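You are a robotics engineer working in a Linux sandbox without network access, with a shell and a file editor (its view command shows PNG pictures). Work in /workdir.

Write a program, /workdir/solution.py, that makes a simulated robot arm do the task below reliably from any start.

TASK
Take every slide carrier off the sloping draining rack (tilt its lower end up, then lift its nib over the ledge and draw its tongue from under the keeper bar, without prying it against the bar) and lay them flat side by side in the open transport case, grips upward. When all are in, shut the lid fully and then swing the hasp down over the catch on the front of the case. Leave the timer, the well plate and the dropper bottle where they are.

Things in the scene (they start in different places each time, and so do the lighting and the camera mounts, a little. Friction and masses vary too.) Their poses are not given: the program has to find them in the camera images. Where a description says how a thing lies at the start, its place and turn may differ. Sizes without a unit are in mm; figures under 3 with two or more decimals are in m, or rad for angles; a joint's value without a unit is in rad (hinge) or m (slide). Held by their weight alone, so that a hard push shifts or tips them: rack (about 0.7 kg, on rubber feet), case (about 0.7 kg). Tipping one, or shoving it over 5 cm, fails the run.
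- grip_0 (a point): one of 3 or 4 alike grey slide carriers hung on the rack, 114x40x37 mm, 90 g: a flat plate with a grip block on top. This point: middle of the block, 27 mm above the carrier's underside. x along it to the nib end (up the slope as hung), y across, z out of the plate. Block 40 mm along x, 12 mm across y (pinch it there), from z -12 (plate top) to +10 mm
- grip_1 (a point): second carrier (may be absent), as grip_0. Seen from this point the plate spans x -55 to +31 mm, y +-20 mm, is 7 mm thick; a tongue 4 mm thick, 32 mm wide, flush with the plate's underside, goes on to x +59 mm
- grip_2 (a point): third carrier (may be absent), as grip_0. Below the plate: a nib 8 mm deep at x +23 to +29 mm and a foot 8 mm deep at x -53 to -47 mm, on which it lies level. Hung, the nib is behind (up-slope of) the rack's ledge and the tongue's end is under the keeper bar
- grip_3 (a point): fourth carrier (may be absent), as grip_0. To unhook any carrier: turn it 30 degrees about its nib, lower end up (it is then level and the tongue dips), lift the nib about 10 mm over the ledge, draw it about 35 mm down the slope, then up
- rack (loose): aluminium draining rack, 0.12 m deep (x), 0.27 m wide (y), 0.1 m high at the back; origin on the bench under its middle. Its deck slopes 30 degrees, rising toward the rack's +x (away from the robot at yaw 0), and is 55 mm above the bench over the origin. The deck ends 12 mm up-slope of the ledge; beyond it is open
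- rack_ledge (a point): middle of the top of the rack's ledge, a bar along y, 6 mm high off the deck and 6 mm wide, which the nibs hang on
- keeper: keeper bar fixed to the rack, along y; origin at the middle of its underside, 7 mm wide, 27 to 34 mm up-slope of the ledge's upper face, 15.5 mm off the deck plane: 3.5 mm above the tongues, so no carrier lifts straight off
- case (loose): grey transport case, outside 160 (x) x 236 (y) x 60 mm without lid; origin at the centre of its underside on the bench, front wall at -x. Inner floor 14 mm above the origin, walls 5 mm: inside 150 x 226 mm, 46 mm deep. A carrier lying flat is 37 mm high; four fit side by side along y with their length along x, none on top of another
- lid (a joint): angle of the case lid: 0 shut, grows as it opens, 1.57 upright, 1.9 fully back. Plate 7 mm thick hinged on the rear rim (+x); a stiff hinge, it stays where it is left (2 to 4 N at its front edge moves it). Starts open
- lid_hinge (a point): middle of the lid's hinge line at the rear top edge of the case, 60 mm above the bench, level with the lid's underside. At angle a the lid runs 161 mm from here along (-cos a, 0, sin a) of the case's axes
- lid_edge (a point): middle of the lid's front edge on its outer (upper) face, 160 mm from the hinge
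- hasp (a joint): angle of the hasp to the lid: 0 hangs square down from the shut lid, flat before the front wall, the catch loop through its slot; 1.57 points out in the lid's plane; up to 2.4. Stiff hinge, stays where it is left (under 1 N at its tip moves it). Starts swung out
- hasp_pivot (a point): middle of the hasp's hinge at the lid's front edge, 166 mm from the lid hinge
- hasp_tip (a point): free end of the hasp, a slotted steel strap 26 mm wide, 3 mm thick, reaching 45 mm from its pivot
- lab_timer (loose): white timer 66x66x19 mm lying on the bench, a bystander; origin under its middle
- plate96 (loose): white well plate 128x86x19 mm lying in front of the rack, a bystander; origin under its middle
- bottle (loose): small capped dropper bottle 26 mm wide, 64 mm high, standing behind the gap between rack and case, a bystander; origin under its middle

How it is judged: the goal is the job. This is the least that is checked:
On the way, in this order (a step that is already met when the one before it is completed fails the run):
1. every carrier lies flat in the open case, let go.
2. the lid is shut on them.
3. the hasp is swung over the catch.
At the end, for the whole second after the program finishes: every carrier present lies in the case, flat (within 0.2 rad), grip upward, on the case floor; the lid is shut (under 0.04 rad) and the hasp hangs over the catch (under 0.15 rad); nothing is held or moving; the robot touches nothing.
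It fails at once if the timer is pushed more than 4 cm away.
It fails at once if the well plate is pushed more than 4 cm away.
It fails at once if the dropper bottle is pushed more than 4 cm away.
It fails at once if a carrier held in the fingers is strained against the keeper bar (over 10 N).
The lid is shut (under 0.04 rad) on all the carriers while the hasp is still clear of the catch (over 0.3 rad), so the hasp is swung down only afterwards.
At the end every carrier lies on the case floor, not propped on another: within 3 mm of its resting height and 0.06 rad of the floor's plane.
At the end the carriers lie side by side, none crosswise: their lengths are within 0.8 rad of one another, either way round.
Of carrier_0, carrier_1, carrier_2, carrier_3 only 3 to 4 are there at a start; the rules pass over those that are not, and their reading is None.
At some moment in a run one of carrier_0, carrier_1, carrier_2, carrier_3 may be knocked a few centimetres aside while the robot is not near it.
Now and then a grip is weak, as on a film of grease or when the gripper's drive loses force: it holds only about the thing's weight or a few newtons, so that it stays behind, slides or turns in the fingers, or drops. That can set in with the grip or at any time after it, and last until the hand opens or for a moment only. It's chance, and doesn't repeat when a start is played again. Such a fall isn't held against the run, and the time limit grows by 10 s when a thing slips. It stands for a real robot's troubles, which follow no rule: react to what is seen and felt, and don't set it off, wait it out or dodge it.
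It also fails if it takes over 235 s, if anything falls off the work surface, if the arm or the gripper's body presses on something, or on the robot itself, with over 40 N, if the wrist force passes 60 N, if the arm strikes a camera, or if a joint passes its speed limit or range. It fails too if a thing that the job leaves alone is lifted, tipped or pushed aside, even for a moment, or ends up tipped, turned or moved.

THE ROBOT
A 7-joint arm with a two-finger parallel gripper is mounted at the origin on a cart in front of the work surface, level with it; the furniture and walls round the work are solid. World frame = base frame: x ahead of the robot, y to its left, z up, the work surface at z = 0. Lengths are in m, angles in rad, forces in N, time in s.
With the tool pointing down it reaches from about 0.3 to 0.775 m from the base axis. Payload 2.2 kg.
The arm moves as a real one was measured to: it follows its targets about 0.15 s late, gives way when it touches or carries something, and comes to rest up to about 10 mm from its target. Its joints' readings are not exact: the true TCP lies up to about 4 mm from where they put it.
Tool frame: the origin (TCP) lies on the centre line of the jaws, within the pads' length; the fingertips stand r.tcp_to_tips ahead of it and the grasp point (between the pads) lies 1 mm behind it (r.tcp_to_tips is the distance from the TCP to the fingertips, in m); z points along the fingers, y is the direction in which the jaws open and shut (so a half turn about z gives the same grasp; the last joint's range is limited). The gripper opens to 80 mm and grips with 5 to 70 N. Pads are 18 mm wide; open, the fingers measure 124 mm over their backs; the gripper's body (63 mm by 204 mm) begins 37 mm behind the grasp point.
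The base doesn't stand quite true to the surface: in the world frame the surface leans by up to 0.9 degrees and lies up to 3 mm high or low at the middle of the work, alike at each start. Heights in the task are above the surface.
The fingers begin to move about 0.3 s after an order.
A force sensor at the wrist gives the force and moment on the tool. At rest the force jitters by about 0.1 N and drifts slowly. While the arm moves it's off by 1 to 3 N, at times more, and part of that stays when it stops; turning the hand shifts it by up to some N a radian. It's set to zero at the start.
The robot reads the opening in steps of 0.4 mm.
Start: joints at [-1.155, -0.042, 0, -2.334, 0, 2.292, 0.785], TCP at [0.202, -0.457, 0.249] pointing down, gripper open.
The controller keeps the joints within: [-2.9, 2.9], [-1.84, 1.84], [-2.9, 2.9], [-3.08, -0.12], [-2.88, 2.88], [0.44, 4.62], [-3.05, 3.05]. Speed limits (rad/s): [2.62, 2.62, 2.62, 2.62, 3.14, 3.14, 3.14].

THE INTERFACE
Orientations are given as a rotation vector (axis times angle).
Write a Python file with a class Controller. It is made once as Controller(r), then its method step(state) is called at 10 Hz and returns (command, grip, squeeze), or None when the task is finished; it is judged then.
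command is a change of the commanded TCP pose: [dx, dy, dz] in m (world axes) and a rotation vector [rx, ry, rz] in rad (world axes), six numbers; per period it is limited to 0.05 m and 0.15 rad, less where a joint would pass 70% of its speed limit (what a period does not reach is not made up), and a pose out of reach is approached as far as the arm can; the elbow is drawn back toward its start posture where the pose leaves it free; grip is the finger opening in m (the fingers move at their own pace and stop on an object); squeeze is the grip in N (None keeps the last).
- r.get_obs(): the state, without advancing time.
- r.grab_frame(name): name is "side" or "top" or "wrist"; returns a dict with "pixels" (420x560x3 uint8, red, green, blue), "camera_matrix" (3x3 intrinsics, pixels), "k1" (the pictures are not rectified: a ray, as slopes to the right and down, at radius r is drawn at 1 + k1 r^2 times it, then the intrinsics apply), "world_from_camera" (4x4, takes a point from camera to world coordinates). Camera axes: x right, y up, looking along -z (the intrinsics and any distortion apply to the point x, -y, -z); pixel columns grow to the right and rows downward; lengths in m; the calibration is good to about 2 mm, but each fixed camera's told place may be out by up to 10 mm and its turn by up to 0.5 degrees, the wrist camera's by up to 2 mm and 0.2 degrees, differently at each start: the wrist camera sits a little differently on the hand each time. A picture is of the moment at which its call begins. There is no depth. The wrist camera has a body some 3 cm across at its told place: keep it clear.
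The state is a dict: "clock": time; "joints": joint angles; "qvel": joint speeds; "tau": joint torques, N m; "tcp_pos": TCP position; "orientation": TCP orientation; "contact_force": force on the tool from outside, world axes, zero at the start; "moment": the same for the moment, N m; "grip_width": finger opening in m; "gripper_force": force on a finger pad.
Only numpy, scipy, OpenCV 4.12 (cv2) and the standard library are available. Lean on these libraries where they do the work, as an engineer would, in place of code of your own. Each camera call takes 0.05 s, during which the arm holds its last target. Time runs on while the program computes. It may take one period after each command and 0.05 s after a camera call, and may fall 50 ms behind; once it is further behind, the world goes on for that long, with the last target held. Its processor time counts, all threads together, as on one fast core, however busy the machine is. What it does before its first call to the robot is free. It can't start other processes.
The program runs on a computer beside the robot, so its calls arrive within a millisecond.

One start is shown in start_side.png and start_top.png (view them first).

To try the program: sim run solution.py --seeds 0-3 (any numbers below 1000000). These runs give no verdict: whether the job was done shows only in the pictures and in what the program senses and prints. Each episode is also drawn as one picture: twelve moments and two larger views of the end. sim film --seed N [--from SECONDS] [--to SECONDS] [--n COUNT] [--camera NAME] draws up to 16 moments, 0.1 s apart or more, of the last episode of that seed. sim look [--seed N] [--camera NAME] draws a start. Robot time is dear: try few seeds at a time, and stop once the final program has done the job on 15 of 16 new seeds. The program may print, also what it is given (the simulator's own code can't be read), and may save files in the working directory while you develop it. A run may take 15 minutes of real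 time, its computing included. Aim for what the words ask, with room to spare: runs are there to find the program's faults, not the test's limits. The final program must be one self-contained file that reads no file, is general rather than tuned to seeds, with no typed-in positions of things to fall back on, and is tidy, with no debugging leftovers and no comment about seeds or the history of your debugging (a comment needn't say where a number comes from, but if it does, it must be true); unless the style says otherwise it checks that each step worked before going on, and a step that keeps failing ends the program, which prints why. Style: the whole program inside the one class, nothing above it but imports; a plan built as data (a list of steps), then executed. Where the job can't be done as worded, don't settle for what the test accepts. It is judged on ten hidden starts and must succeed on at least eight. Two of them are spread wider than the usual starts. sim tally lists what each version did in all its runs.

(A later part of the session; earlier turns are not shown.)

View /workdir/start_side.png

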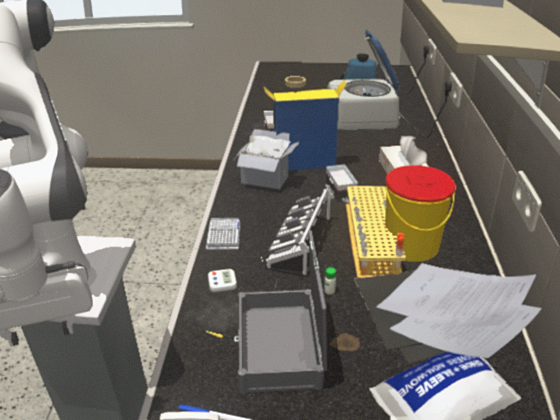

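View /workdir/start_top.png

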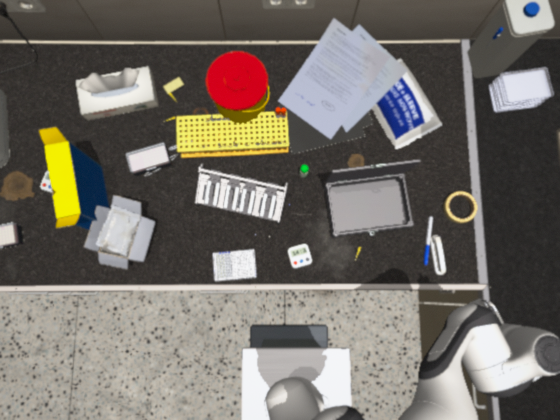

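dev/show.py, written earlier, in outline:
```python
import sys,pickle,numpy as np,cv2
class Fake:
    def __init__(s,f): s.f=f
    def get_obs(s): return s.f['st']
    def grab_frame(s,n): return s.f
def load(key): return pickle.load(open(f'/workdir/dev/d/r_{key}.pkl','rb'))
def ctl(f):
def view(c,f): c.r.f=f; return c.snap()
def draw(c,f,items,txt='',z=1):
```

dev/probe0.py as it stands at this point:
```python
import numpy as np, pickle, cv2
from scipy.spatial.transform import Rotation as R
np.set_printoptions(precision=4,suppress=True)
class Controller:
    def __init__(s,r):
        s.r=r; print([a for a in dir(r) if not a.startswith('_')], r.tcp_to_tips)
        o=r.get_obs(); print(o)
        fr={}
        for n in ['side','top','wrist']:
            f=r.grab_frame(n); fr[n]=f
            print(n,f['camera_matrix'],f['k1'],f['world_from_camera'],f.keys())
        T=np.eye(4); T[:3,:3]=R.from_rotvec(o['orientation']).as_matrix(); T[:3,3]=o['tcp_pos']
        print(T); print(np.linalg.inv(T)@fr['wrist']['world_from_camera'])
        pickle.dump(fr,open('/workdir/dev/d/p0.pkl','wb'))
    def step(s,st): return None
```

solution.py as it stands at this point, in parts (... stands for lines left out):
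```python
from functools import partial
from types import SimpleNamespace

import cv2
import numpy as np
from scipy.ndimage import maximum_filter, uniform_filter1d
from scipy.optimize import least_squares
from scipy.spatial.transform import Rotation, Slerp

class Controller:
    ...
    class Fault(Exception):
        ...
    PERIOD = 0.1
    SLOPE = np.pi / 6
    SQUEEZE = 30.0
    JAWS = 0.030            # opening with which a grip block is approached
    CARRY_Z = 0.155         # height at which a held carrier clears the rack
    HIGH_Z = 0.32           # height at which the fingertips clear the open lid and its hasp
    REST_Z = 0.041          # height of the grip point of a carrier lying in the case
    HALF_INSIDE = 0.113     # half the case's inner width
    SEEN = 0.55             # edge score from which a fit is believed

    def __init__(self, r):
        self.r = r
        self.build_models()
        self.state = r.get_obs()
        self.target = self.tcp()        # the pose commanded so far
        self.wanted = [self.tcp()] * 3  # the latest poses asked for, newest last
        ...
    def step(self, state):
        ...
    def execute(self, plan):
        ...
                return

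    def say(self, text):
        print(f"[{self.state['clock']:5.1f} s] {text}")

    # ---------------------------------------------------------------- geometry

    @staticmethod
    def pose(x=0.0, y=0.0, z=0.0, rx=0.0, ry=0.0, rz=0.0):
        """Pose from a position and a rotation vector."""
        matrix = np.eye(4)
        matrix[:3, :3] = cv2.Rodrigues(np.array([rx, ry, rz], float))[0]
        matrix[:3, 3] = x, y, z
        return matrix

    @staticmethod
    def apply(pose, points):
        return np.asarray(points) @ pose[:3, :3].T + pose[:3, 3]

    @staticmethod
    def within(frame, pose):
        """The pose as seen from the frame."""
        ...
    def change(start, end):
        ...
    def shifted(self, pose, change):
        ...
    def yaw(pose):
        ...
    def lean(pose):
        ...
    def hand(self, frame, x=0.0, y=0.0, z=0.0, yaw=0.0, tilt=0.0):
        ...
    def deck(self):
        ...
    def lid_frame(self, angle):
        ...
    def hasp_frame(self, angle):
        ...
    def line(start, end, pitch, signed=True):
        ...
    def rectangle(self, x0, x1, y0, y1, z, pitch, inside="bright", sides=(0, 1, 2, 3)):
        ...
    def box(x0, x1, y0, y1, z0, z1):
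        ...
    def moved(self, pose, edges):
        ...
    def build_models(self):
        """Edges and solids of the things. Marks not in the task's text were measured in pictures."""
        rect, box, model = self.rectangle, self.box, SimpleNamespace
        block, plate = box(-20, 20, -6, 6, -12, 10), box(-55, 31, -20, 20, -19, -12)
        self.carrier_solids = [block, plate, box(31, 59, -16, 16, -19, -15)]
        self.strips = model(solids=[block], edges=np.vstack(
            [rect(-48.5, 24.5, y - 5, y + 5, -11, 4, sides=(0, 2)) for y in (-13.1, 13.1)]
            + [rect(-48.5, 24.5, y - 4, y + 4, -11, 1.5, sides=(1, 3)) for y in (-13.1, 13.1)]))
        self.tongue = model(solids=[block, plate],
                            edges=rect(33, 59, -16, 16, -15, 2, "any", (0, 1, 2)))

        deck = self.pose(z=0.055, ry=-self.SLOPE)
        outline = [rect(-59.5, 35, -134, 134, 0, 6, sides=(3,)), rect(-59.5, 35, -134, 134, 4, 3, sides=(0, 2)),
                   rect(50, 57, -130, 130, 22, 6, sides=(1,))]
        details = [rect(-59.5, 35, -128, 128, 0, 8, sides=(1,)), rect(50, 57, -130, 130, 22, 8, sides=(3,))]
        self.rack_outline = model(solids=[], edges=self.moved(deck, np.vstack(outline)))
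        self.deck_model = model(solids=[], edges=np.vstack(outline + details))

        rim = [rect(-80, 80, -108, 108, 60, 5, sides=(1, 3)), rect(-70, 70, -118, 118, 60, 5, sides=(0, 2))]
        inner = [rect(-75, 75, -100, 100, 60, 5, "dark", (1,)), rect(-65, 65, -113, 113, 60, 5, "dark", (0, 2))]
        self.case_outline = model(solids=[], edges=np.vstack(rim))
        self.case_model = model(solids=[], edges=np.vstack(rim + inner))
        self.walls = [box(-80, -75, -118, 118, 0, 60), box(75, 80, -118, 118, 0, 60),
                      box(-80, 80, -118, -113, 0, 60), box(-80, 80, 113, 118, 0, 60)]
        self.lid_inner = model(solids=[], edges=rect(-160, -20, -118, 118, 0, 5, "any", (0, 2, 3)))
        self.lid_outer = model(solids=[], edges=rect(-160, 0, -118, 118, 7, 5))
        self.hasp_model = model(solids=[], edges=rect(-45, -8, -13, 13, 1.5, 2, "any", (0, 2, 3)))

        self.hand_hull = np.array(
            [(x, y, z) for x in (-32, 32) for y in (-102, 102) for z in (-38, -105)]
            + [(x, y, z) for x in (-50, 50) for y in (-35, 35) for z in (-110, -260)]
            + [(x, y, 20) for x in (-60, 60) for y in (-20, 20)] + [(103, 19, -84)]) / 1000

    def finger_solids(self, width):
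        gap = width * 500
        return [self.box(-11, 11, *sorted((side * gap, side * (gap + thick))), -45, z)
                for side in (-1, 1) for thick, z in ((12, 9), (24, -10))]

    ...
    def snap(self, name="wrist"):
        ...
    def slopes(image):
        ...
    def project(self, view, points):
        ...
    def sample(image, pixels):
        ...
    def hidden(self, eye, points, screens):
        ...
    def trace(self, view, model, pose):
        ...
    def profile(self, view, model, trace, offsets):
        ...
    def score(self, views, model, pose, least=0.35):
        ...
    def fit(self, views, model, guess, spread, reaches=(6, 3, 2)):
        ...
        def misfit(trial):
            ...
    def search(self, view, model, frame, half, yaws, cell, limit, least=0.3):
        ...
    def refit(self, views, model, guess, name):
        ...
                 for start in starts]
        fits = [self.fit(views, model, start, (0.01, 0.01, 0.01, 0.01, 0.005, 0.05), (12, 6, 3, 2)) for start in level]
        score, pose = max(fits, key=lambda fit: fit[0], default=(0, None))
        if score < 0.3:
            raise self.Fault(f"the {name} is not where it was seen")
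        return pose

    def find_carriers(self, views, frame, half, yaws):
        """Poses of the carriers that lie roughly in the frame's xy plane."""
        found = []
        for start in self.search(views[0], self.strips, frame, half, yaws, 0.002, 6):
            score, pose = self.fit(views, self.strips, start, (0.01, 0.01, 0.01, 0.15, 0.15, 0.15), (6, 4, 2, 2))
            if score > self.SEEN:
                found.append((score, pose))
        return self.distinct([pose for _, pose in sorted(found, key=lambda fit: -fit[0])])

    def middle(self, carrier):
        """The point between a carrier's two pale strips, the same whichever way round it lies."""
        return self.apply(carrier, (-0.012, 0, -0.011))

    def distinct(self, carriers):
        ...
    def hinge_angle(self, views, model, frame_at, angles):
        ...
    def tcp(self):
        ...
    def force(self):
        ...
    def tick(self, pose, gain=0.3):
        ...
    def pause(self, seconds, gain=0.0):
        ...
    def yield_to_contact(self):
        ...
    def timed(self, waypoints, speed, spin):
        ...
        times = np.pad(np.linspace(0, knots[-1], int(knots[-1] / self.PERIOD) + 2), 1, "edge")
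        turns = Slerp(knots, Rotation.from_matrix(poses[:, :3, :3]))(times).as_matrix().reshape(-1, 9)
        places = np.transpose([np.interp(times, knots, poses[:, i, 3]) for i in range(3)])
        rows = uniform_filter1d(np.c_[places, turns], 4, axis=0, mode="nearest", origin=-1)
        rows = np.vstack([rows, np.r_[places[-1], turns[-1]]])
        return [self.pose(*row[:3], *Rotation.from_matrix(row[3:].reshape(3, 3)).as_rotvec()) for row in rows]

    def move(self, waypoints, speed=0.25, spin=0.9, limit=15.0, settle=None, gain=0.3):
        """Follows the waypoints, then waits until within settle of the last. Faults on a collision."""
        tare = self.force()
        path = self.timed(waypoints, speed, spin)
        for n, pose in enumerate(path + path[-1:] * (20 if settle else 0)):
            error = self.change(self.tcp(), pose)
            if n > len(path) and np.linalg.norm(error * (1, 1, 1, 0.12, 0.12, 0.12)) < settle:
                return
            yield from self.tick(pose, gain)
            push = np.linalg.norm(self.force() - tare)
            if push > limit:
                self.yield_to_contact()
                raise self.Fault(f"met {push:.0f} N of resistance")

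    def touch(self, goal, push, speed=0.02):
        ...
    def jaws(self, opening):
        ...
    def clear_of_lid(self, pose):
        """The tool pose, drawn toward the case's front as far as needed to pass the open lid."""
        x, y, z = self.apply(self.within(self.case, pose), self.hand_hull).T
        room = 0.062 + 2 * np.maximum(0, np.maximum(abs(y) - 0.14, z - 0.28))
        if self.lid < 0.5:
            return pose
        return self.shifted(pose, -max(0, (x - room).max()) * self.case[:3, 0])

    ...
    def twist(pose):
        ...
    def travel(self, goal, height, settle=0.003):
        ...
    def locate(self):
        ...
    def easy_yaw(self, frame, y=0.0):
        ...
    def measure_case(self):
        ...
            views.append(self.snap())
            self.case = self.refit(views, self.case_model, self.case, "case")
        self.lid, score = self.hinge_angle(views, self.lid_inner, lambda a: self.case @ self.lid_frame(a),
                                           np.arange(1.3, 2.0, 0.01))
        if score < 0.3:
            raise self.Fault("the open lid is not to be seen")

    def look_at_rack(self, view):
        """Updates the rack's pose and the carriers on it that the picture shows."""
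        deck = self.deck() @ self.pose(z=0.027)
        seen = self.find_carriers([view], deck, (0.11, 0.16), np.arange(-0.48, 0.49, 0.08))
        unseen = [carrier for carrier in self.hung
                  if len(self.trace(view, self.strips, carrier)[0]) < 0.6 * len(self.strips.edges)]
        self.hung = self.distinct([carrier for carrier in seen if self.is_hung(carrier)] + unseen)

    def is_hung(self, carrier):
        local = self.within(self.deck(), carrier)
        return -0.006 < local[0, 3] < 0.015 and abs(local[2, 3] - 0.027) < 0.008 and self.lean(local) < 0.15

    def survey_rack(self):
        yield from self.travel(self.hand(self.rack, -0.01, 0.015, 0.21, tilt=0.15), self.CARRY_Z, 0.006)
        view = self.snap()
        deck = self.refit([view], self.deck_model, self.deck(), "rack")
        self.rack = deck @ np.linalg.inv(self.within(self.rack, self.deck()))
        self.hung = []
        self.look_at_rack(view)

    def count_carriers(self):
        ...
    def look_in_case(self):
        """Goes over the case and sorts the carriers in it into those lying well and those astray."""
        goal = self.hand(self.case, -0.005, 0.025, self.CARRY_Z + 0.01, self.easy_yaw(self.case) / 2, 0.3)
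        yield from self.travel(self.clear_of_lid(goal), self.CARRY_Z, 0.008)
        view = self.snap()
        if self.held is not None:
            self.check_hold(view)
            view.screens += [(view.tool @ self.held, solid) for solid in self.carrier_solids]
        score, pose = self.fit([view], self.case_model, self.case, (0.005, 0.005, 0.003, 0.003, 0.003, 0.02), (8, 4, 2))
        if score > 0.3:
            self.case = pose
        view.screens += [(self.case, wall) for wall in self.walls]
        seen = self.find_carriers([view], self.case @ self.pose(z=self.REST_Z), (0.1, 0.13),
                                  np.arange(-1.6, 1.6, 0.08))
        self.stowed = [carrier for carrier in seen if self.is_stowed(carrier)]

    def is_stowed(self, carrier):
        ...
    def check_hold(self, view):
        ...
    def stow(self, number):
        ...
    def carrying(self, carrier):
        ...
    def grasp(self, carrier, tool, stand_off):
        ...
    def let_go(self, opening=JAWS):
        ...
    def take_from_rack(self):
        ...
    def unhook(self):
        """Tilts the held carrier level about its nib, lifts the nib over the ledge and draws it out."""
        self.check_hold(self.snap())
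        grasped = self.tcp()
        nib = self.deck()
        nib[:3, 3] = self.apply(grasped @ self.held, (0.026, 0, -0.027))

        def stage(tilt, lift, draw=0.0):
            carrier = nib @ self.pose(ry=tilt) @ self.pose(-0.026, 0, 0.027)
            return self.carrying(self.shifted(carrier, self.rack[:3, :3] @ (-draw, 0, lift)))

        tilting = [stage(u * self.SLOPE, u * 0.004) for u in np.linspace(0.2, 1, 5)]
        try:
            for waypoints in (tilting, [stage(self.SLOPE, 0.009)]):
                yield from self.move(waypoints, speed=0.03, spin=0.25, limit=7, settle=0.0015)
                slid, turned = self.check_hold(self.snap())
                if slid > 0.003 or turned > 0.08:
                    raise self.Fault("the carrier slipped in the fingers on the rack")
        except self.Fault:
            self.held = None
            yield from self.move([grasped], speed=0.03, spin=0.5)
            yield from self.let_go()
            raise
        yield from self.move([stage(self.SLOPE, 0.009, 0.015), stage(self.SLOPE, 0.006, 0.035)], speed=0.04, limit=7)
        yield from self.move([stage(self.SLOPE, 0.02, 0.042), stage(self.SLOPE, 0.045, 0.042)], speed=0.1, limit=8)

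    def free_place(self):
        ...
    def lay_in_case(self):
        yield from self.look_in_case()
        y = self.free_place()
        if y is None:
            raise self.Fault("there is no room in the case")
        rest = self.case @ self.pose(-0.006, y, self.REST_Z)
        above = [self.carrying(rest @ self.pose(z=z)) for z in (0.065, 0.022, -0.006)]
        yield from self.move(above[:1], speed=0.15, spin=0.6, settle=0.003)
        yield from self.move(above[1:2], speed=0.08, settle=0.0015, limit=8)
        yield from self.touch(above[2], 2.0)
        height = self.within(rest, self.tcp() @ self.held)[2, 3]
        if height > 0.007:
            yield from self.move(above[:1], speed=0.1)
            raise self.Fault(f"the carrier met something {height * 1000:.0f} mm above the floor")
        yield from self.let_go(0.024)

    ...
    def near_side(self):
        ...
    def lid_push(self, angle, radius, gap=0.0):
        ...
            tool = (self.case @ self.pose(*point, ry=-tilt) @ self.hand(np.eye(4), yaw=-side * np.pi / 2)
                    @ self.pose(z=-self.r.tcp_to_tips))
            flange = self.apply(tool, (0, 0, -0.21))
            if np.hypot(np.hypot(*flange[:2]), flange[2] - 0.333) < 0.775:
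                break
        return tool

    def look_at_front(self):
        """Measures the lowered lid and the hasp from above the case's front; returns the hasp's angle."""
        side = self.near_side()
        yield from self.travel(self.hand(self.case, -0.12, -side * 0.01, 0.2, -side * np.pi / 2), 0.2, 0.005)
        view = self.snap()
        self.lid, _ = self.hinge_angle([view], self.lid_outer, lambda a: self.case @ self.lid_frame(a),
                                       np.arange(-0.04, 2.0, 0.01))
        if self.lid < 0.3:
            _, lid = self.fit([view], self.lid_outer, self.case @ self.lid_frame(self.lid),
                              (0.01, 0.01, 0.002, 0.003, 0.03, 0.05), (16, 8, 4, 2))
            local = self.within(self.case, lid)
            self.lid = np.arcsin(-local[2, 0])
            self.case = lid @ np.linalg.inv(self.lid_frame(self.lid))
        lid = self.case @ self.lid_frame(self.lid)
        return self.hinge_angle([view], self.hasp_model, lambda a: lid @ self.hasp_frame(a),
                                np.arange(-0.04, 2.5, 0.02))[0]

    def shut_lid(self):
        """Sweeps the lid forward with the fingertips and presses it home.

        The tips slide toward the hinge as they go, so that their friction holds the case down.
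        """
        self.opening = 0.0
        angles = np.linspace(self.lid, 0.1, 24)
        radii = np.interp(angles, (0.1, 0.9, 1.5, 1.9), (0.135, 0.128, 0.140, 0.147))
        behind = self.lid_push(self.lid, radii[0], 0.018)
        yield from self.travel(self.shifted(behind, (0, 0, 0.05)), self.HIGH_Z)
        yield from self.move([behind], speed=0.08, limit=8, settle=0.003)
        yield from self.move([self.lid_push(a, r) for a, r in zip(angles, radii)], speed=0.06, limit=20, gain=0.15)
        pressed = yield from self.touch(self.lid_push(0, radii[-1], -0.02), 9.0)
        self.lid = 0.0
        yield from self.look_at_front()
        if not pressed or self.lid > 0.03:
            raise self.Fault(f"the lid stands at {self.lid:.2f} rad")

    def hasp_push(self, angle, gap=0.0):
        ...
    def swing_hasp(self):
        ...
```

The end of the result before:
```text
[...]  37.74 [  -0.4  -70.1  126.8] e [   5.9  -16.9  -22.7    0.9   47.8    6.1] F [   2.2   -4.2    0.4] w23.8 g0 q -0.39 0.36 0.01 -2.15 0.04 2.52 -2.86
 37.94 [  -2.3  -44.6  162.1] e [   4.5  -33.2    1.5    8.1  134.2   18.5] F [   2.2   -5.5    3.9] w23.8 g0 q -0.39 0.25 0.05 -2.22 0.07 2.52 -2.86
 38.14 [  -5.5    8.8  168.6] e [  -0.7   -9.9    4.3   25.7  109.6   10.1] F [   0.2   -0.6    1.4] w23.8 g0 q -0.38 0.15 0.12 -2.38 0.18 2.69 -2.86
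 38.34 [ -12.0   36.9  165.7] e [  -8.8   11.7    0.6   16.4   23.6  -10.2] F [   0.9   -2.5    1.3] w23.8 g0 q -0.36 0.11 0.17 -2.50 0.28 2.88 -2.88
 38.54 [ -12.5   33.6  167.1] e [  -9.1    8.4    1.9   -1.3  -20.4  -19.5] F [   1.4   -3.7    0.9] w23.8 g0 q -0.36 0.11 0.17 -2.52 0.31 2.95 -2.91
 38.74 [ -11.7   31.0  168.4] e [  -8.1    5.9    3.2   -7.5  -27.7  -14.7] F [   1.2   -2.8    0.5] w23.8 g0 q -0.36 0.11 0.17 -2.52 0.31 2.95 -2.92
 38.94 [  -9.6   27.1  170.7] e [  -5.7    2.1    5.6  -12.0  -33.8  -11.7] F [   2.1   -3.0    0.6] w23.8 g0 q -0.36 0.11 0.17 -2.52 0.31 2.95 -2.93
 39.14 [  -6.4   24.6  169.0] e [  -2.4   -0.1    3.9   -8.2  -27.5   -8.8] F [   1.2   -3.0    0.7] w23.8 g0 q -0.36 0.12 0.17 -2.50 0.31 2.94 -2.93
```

```bash
cd /workdir/dev; cat > id.py <<'E'
from show import *
from scipy.optimize import least_squares
fr,log,fits,notes=load(36537); c=ctl(fr[-1])
log=[l for l in log if l[0]['clock']<75]
t=np.array([l[0]['clock'] for l in log]); Q=np.array([l[0]['joints'] for l in log]); QD=np.array([l[0]['qvel'] for l in log])
M=[c.pose(*l[0]['tcp_pos'],*l[0]['orientation']) for l in log]; C=[c.shifted(l[1],l[2]) for l in log]
def jac(q):
    a=[0,0,0,.0825,-.0825,0,.088]; d=[.333,0,.316,0,.384,0,0]; al=np.array([0,-1,1,1,-1,1,1])*np.pi/2
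    T=np.eye(4); Z=[]
    for i in range(7): T=T@c.pose(rx=al[i])@c.pose(a[i],0,d[i],rz=q[i]); Z.append(T)
    p=(T@c.pose(z=.2104))[:3,3]
    return np.array([np.r_[np.cross(z[:3,2],p-z[:3,3]),z[:3,2]] for z in Z]).T,p
J=[jac(q)[0] for q in Q]
K=4; W=np.array([1,1,1,.15,.15,.15])
for name in ('play.001','play.003','play.01','vel.01','vel.03','vel.1'):
    w=float(name[name.index('.'):]); sg=np.zeros(7); SG=[]
    for k in range(len(t)):
        sg=np.clip(sg+(Q[k]-Q[k-1])/w,-1,1) if k else sg; SG.append(sg if name[0]=='p' else np.tanh(QD[k]/w))
    def row(k): return np.c_[np.array([c.change(C[k],C[k-i]) for i in range(1,K)]).T, -J[k]*SG[k]]*W[:,None], c.change(C[k],M[k])*W
    ok=[k for k in range(16,len(t)) if np.all(abs(np.diff(t[k-10:k+1])-.1)<.01) and abs(QD[k-8:k+1]).max()<1.0]
    A=np.array([row(k)[0]-row(k-6)[0] for k in ok]); y=np.array([row(k)[1]-row(k-6)[1] for k in ok])
    for cols in ([range(K-1)] if w==.001 else [])+[range(K-1+7)]:
        a=A[:,:,list(cols)].reshape(-1,len(cols)); b=y.ravel()
        r=least_squares(lambda x:a@x-b,np.zeros(len(cols)),loss='soft_l1',f_scale=.002); print(name,r.x.round(4).tolist(),r.fun.reshape(len(ok),-1).std(0)*1e3)
import matplotlib; matplotlib.use('Agg'); import matplotlib.pyplot as plt
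E
python3 id.py 2>&1 | head -8; python3 - <<'E'
import sys; sys.path.insert(0,'/workdir/dev')
from show import *
fr,log,fits,notes=load(36537); c=ctl(fr[-1])
np.set_printoptions(formatter={'float':lambda x:f'{x:6.1f}'})
L=[l for l in log if 32.4<l[0]['clock']<35.8]; T0=c.pose(*L[0][0]['tcp_pos'],*L[0][0]['orientation']); C0=c.shifted(L[0][1],L[0][2])
for l in L: print(f"{l[0]['clock']:.1f}",c.change(C0,c.shifted(l[1],l[2]))[[0,2,4]]*1e3,c.change(T0,c.pose(*l[0]['tcp_pos'],*l[0]['orientation']))[[0,2,4]]*1e3,(l[0]['joints']-L[0][0]['joints'])[[1,3,5]]*1e3,l[0]['tau'][[1,3,5]])
E
```

```text
play.001 [0.7751, -0.2645, 0.5933] [3.988 3.473 3.154 1.54  1.987 1.335]
play.001 [0.972, -0.2945, 0.5395, -0.0071, 0.0024, -0.0041, 0.0031, 0.0055, 0.0078, 0.007] [3.5   2.702 3.048 1.337 1.614 0.966]
play.003 [0.975, -0.2934, 0.541, -0.0074, 0.0023, -0.0043, 0.003, 0.0054, 0.0073, 0.0065] [3.572 2.714 3.076 1.38  1.672 1.017]
play.01 [0.9871, -0.3548, 0.5852, -0.0108, 0.0015, -0.007, 0.0023, 0.0048, 0.0066, 0.0059] [3.619 2.59  3.131 1.445 1.739 1.094]
vel.01 [0.8753, -0.1845, 0.4647, -0.0039, 0.0047, -0.0028, 0.0054, 0.0057, 0.0089, 0.0084] [3.341 2.451 3.167 1.315 1.708 1.012]
vel.03 [0.9502, -0.2007, 0.4401, -0.0056, 0.0067, -0.0032, 0.0075, 0.0084, 0.0107, 0.0111] [3.333 2.215 3.103 1.313 1.739 0.93 ]
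vel.1 [1.0344, -0.2367, 0.4156, -0.0085, 0.0103, -0.0038, 0.0123, 0.0147, 0.019, 0.0176] [3.317 1.867 3.134 1.326 1.758 0.898]
Traceback (most recent call last):
32.4 [   0.0    0.0    0.0] [   0.0    0.0    0.0] [   0.0    0.0    0.0] [ -38.7   19.1    3.5]
32.5 [   0.4   -3.7   -2.2] [   1.0   -8.0   -1.7] [  20.0    5.5   16.3] [ -39.7   19.1    3.6]
32.6 [   0.5   -4.8   -3.8] [   2.1  -13.5   -4.0] [  34.6   10.5   28.3] [ -40.2   19.0    3.6]
32.7 [   0.2   -3.6   -4.8] [   3.1  -16.1   -6.4] [  42.1   13.9   34.7] [ -40.3   18.9    3.6]
32.8 [  -0.3   -2.1   -5.1] [   3.8  -15.9   -8.4] [  43.0   15.5   36.0] [ -40.3   18.5    3.5]
32.9 [  -1.1   -0.6   -4.8] [   4.7  -15.3  -10.2] [  43.0   17.2   36.0] [ -40.7   18.4    3.4]
33.0 [  -2.2    0.6   -3.9] [   5.0  -15.1  -11.0] [  43.0   17.8   36.0] [ -41.3   18.4    3.4]
33.1 [  -3.3    1.8   -2.8] [   5.0  -15.1  -11.1] [  43.0   17.8   36.0] [ -41.9   18.4    3.4]
33.2 [  -4.4    3.0   -1.7] [   5.0  -15.1  -11.2] [  43.0   17.8   36.0] [ -42.4   18.2    3.3]
33.3 [  -5.5    4.2   -0.5] [   5.1  -14.9  -11.6] [  42.7   17.8   36.0] [ -42.7   18.0    3.2]
33.4 [  -6.7    5.4    0.8] [   5.4  -14.1  -12.9] [  41.3   17.8   36.0] [ -42.5   17.4    3.0]
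33.5 [  -7.9    6.3    2.5] [   5.8  -13.0  -14.6] [  39.2   17.5   36.0] [ -42.3   17.0    2.8]
33.6 [  -9.3    6.8    4.7] [   5.4  -12.1  -15.2] [  36.0   15.0   36.0] [ -42.2   17.1    2.7]
33.7 [ -10.6    7.1    7.0] [   4.3  -11.5  -14.6] [  32.3   10.6   36.0] [ -42.1   17.2    2.6]
33.8 [ -11.5    7.2    9.2] [   3.0  -11.1  -13.5] [  28.8    6.0   36.0] [ -41.9   17.2    2.6]
33.9 [ -12.0    7.2   11.1] [   1.9  -10.9  -12.5] [  26.0    2.1   35.9] [ -41.8   17.2    2.5]
34.0 [ -12.1    6.7   11.9] [   1.1  -10.7  -11.9] [  24.2   -0.4   36.0] [ -41.7   17.2    2.5]
34.1 [ -12.1    5.7   12.6] [   0.8  -10.8  -11.3] [  23.8   -1.5   36.0] [ -41.5   17.1    2.5]
34.2 [ -12.0    4.2   13.2] [   0.4  -11.1  -10.5] [  23.8   -2.3   36.0] [ -41.1   17.1    2.5]
34.3 [ -11.8    2.1   13.6] [  -0.1  -11.5   -9.5] [  23.8   -3.4   35.9] [ -40.5   17.1    2.6]
34.4 [ -11.6   -0.1   14.0] [  -0.8  -12.0   -8.1] [  23.8   -4.9   36.0] [ -39.8   17.1    2.6]
34.5 [ -11.3   -2.5   14.1] [  -1.7  -12.6   -6.4] [  23.8   -6.7   36.0] [ -39.1   17.1    2.7]
34.6 [ -10.8   -5.2   14.0] [  -2.6  -13.3   -4.7] [  23.8   -8.5   36.0] [ -38.2   17.0    2.8]
34.7 [ -10.2   -7.9   13.6] [  -3.2  -14.3   -2.9] [  25.0   -9.3   36.0] [ -37.8   17.0    2.9]
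34.8 [  -9.5  -10.7   12.9] [  -4.1  -16.3    0.5] [  28.6   -9.3   36.0] [ -38.0   17.5    3.3]
34.9 [  -8.6  -13.5   11.8] [  -5.3  -19.1    4.9] [  33.6   -9.3   36.2] [ -38.4   18.1    3.6]
35.0 [  -7.7  -16.2    9.9] [  -5.8  -21.8    6.0] [  39.2   -9.1   40.5] [ -38.4   18.3    3.5]
35.1 [  -6.7  -18.9    8.0] [  -5.4  -24.3    4.7] [  45.9   -7.1   46.5] [ -38.5   18.1    3.5]
35.2 [  -5.8  -21.4    6.2] [  -4.5  -26.9    2.8] [  53.4   -3.6   52.7] [ -38.6   18.0    3.5]
35.3 [  -4.9  -23.9    4.7] [  -3.5  -29.5    1.0] [  61.3    0.3   58.6] [ -38.8   18.0    3.5]
35.4 [  -4.1  -26.2    3.4] [  -2.6  -32.1   -0.5] [  69.1    4.4   64.1] [ -39.0   17.9    3.5]
35.5 [  -3.5  -28.0    2.4] [  -1.7  -34.5   -1.9] [  76.5    8.4   69.0] [ -39.2   17.9    3.5]
35.6 [  -3.0  -29.2    1.6] [  -0.6  -34.7   -3.6] [  78.9   11.4   70.2] [ -37.8   17.2    3.5]
35.7 [  -2.7  -30.1    1.0] [  -0.1  -34.9   -4.1] [  80.2   13.0   70.4] [ -37.3   17.2    3.5]
```

```bash
cd /workdir; cat > dev/ed.py <<'E'
class Ed:
    def __init__(s): s.s=open('/workdir/solution.py').read()
    def rep(s,a,b,n=1):
        assert s.s.count(a)>=1 and (n==0 or s.s.count(a)==n),(s.s.count(a),a); s.s=s.s.replace(a,b)
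    def fn(s,name,new):
        i=s.s.index(f'    def {name}(')
        if s.s[:i].endswith('    @staticmethod\n'): i-=len('    @staticmethod\n')
        import re
        m=re.search(r'\n\n    (def |@|# ---)',s.s[i:]); j=i+m.start()+1 if m else len(s.s)
        s.s=s.s[:i]+(new.strip('\n')+'\n' if new else '')+s.s[j+(0 if new else 1):]
    def save(s): open('/workdir/solution.py','w').write(s.s)
E
cd dev; python3 - <<'E'
from ed import Ed
e=Ed()
e.rep("y + 5, -11, 4","y + 5, -12, 4"); e.rep("y + 4, -11, 1.5","y + 4, -12, 1.5"); e.rep("(-0.012, 0, -0.011)","(-0.012, 0, -0.012)")
e.rep("from functools import partial\n","from functools import partial\nfrom itertools import combinations\n")
e.rep("    SEEN = 0.55             # edge score from which a fit is believed\n",
"""    SEEN = 0.75             # edge score from which a carrier's fit is believed
    LINKS = ((0, 0, 0.333), (-1, 0, 0), (1, 0, 0.316), (1, 0.0825, 0), (-1, -0.0825, 0.384),
             (1, 0, 0), (1, 0.088, 0))      # the arm: twist in quarter turns, length, offset
    JOINT_SPEEDS = np.array([2.62] * 4 + [3.14] * 3)
    STICTION = np.array([2, 4, 2, 4, 4, 6, 5]) / 1000   # error a joint needs before it moves
""")
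e.rep("SimpleNamespace\n        block","SimpleNamespace\n        block")
e.rep('''        return [self.box(-11, 11, *sorted((side * gap, side * (gap + thick))), -45, z)
                for side in (-1, 1) for thick, z in ((12, 9), (24, -10))]''','''        return [self.box(-11, 11, *sorted((side * gap, side * (gap + thick))), -45, z)
                for side in (-1, 1) for thick, z in ((12, 9), (17, -2), (24, -12))]''')
e.fn('find_carriers','''
    def find_carriers(self, view, frame, half, yaws, known):
        """Poses of the carriers that lie roughly in the frame's xy plane, some perhaps known already.

        The facing strips of two neighbours look like a carrier too, so of all the fits the set is
        taken that explains most without overlapping.
        """
        found = []
        starts = [(pose, 0.1) for pose in known]
        for start, bonus in starts + [(pose, 0) for pose in self.search(view, self.strips, frame, half, yaws, 0.002, 9, 0.35)]:
            if all(np.linalg.norm(self.middle(start) - self.middle(pose)) > 0.008 for _, pose in found):
                score, pose = self.fit([view], self.strips, start, (0.01, 0.01, 0.01, 0.15, 0.15, 0.15), (6, 4, 2, 2))
                if score > self.SEEN:
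                    found.append((score + bonus - 0.6, pose))
        sets = [chosen for n in range(5) for chosen in combinations(found, n)
                if not any(self.overlap(a[1], b[1]) for a, b in combinations(chosen, 2))]
        return [pose for _, pose in max(sets, key=lambda chosen: sum(worth for worth, _ in chosen))]
''')
e.fn('distinct','''
    def overlap(self, first, second):
        """Whether two poses are too near for both to be carriers lying side by side."""
        offset = first[:3, :3].T @ (self.middle(second) - self.middle(first))
        return abs(offset[0]) < 0.07 and abs(offset[1]) < 0.034
''')
e.fn('tick','''
    def jacobian(self):
        frame, frames = np.eye(4), []
        for (twist, length, offset), angle in zip(self.LINKS, self.state["joints"]):
            frame = frame @ self.pose(rx=twist * np.pi / 2) @ self.pose(length, 0, offset, rz=angle)
            frames.append(frame)
        axes, origins = np.array(frames)[:, :3, 2], np.array(frames)[:, :3, 3]
        return np.c_[np.cross(axes, self.state["tcp_pos"] - origins), axes].T

    def tick(self, pose, gain=0.25):
        """One period toward the pose. Joint friction is fed forward and the remaining error integrated."""
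        tcp, jacobian = self.tcp(), self.jacobian()
        inverse = np.linalg.pinv(jacobian)
        haste = np.linalg.norm(self.change(self.wanted[0], pose) * self.LEVERS) / 0.012
        self.trim += gain / (1 + haste ** 2) * self.change(tcp, self.wanted[-2])
        self.wanted = self.wanted[1:] + [pose]
        nudge = jacobian @ (self.STICTION * np.tanh(inverse @ self.change(tcp, pose) / 0.003))
        command = self.change(self.target, self.shifted(pose, self.trim + nudge))
        command /= max(1, np.linalg.norm(command[:3]) / 0.05, np.linalg.norm(command[3:]) / 0.15,
                       max(abs(inverse @ command) / (0.55 * self.JOINT_SPEEDS * self.PERIOD)))
        self.target = self.shifted(self.target, command)
        yield command
        if self.held is not None and self.state["grip_width"] < 0.006:
            self.held, self.lost_at = None, self.tcp()
            raise self.Fault("the carrier slipped out of the fingers")
''')
e.rep("    JOINT_SPEEDS =","    LEVERS = np.array([1, 1, 1, 0.1, 0.1, 0.1])     # weights that make one length of a pose error\n    JOINT_SPEEDS =")
e.rep("error * (1, 1, 1, 0.12, 0.12, 0.12)","error * self.LEVERS"); e.rep("settle=None, gain=0.3)","settle=None)"); e.rep("self.tick(pose, gain)","self.tick(pose)")
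e.rep('''        x, y, z = self.apply(self.within(self.case, pose), self.hand_hull).T
        room = 0.062 + 2 * np.maximum(0, np.maximum(abs(y) - 0.14, z - 0.28))
        if self.lid < 0.5:
            return pose
''','''        if self.lid < 1.3:
            return pose
        x, y, z = self.apply(self.within(self.case, pose), self.hand_hull).T
        room = 0.062 + np.maximum(0, np.maximum(2 * (abs(y) - 0.14), 20 * (z - 0.28)))
''')
e.fn('look_at_rack','''
    def look_at_rack(self, view):
        """Updates the poses of those carriers on the rack that the picture shows."""
        deck = self.deck() @ self.pose(z=0.027)
        seen = self.find_carriers(view, deck, (0.11, 0.16), np.arange(-0.48, 0.49, 0.08), self.hung)
        unseen = [carrier for carrier in self.hung
                  if len(self.trace(view, self.strips, carrier)[0]) < 0.5 * len(self.strips.edges)
                  and not any(self.overlap(carrier, other) for other in seen)]
        self.hung = [carrier for carrier in seen if self.is_hung(carrier)] + unseen
''')
e.rep("self.hand(self.rack, -0.01, 0.015, 0.21, tilt=0.15)","self.hand(self.rack, -0.01, 0.018, 0.225, tilt=0.15)")
e.rep("-0.005, 0.025, self.CARRY_Z + 0.01, self.easy_yaw(self.case) / 2, 0.3)","-0.005, 0.018, self.CARRY_Z + 0.02, self.easy_yaw(self.case), 0.2)")
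e.rep('''        seen = self.find_carriers([view], self.case @ self.pose(z=self.REST_Z), (0.1, 0.13),
                                  np.arange(-1.6, 1.6, 0.08))''','''        seen = self.find_carriers(view, self.case @ self.pose(z=self.REST_Z), (0.1, 0.13),
                                  np.arange(-0.8, 0.81, 0.08), self.stowed)''')
e.rep("(0.026, 0, -0.027))","(0.029, 0, -0.027))"); e.rep("self.pose(-0.026, 0, 0.027)","self.pose(-0.029, 0, 0.027)")
e.rep("u * 0.004) for u","u * 0.005) for u")
e.rep("stage(self.SLOPE, 0.009)]","stage(self.SLOPE, 0.008)]"); e.rep("stage(self.SLOPE, 0.009, 0.015), stage(self.SLOPE, 0.006, 0.035)","stage(self.SLOPE, 0.008, 0.018), stage(self.SLOPE, 0.005, 0.035)")
e.rep("        yield from self.let_go(0.024)\n","        self.stowed.append(self.tcp() @ self.held)\n        yield from self.let_go(0.024)\n")
e.fn('look_at_front','''
    def look_at_front(self):
        """Measures the case, its lid and the hasp from above the front wall; returns the hasp's angle."""
        side, height = self.near_side(), 0.2 if self.lid < 0.3 else self.HIGH_Z
        yield from self.travel(self.hand(self.case, -0.11, -side * 0.01, height, -side * np.pi / 2), height, 0.005)
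        view = self.snap()
        if self.lid < 0.3:
            lid = self.refit([view], self.lid_outer, self.case @ self.lid_frame(self.lid), "lid")
            _, lid = self.fit([view], self.lid_outer, lid, (0.005, 0.005, 0.002, 0.003, 0.05, 0.02), (10, 5, 2))
            self.lid = np.arcsin(-self.within(self.case, lid)[2, 0])
            self.case = lid @ np.linalg.inv(self.lid_frame(self.lid))
        else:
            self.lid, _ = self.hinge_angle([view], self.lid_inner, lambda a: self.case @ self.lid_frame(a),
                                           np.arange(0, 2.0, 0.01))
        lid = self.case @ self.lid_frame(self.lid)
        return self.hinge_angle([view], self.hasp_model, lambda a: lid @ self.hasp_frame(a),
                                np.arange(-0.04, 2.5, 0.02))[0]
''')
e.fn('shut_lid','''
    def sweep_lid(self, radius):
        """Swings the lid nearly shut with the fingertips.

        The tips give way along the lid so as to bear lightly toward the hinge: that holds the case
        down against tipping without jamming.
        """
        tare, angle, rate = self.force(), self.lid + 0.1, 0.0
        while angle > 0.12:
            rate = min(rate + 0.05, 0.3, 0.1 + angle / 2)
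            angle -= rate * self.PERIOD
            self.lid = min(self.lid, angle)
            push = self.force() - tare
            if np.linalg.norm(push) > 15:
                self.yield_to_contact()
                raise self.Fault(f"the lid resists with {np.linalg.norm(push):.0f} N")
            bearing = -push @ (self.case @ self.lid_frame(angle))[:3, 0]
            radius += np.clip(0.0003 * (bearing - 2 * np.sin(angle)), -0.0005, 0.0015)
            radius = np.clip(radius, 0.140, 0.152)
            yield from self.tick(self.lid_push(angle, radius), 0.1)
        return radius

    def shut_lid(self):
        self.opening = 0.0
        behind = self.lid_push(self.lid + 0.1, 0.147)
        try:
            yield from self.travel(self.shifted(behind, (0, 0, 0.04)), self.HIGH_Z if self.lid > 0.3 else 0.2)
            yield from self.move([behind], speed=0.06, limit=8, settle=0.002)
            radius = yield from self.sweep_lid(0.147)
        except self.Fault:
            yield from self.look_at_front()
            raise
        pressed = yield from self.touch(self.lid_push(0, radius, -0.02), 9.0)
        self.lid = 0.0
        yield from self.look_at_front()
        if not pressed or self.lid > 0.03:
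            raise self.Fault(f"the lid stands at {self.lid:.2f} rad")
''')
e.save()
E
cd ..; sim run dev/wrap.py --seeds 0
```

```text
seed 0: ran (149.35 s, 2.45 s of it while the program computed)
  peaks (forces smoothed over 0.04 s; joint_speed as a share of its limit): {'wrist_N': 17.59, 'joint_speed': 0.7}
  printed:
    [  0.1 s] find the rack and the case: done
    [  7.5 s]   lid_inner 1.75 score 0.85
    [  7.5 s] measure the case: done
    [  9.5 s] 3 carriers on the rack
    [  9.5 s] count the carriers: done
    [ 34.2 s] stow carrier 1: done
    [ 59.5 s] stow carrier 2: done
    [ 70.3 s] stow carrier 3: try 1 failed: met 8 N of resistance
    [ 79.7 s] stow carrier 3: try 2 failed: met 9 N of resistance
    [ 88.7 s] stow carrier 3: try 3 failed: met 8 N of resistance
    [113.6 s] stow carrier 3: done
    [113.6 s] stow carrier 4: done
    [127.2 s] shut the lid: try 1 failed: met 17 N of resistance
    [134.0 s]   hasp_model 1.92 score 0.62
    [134.0 s] shut the lid: done
    [147.8 s]   hasp_model -0.04 score 0.56
    [147.8 s] swing the hasp down: done
    key 36537
seed 0 drawn, picture: /workdir/pics/film_4_0.png
1 run
```

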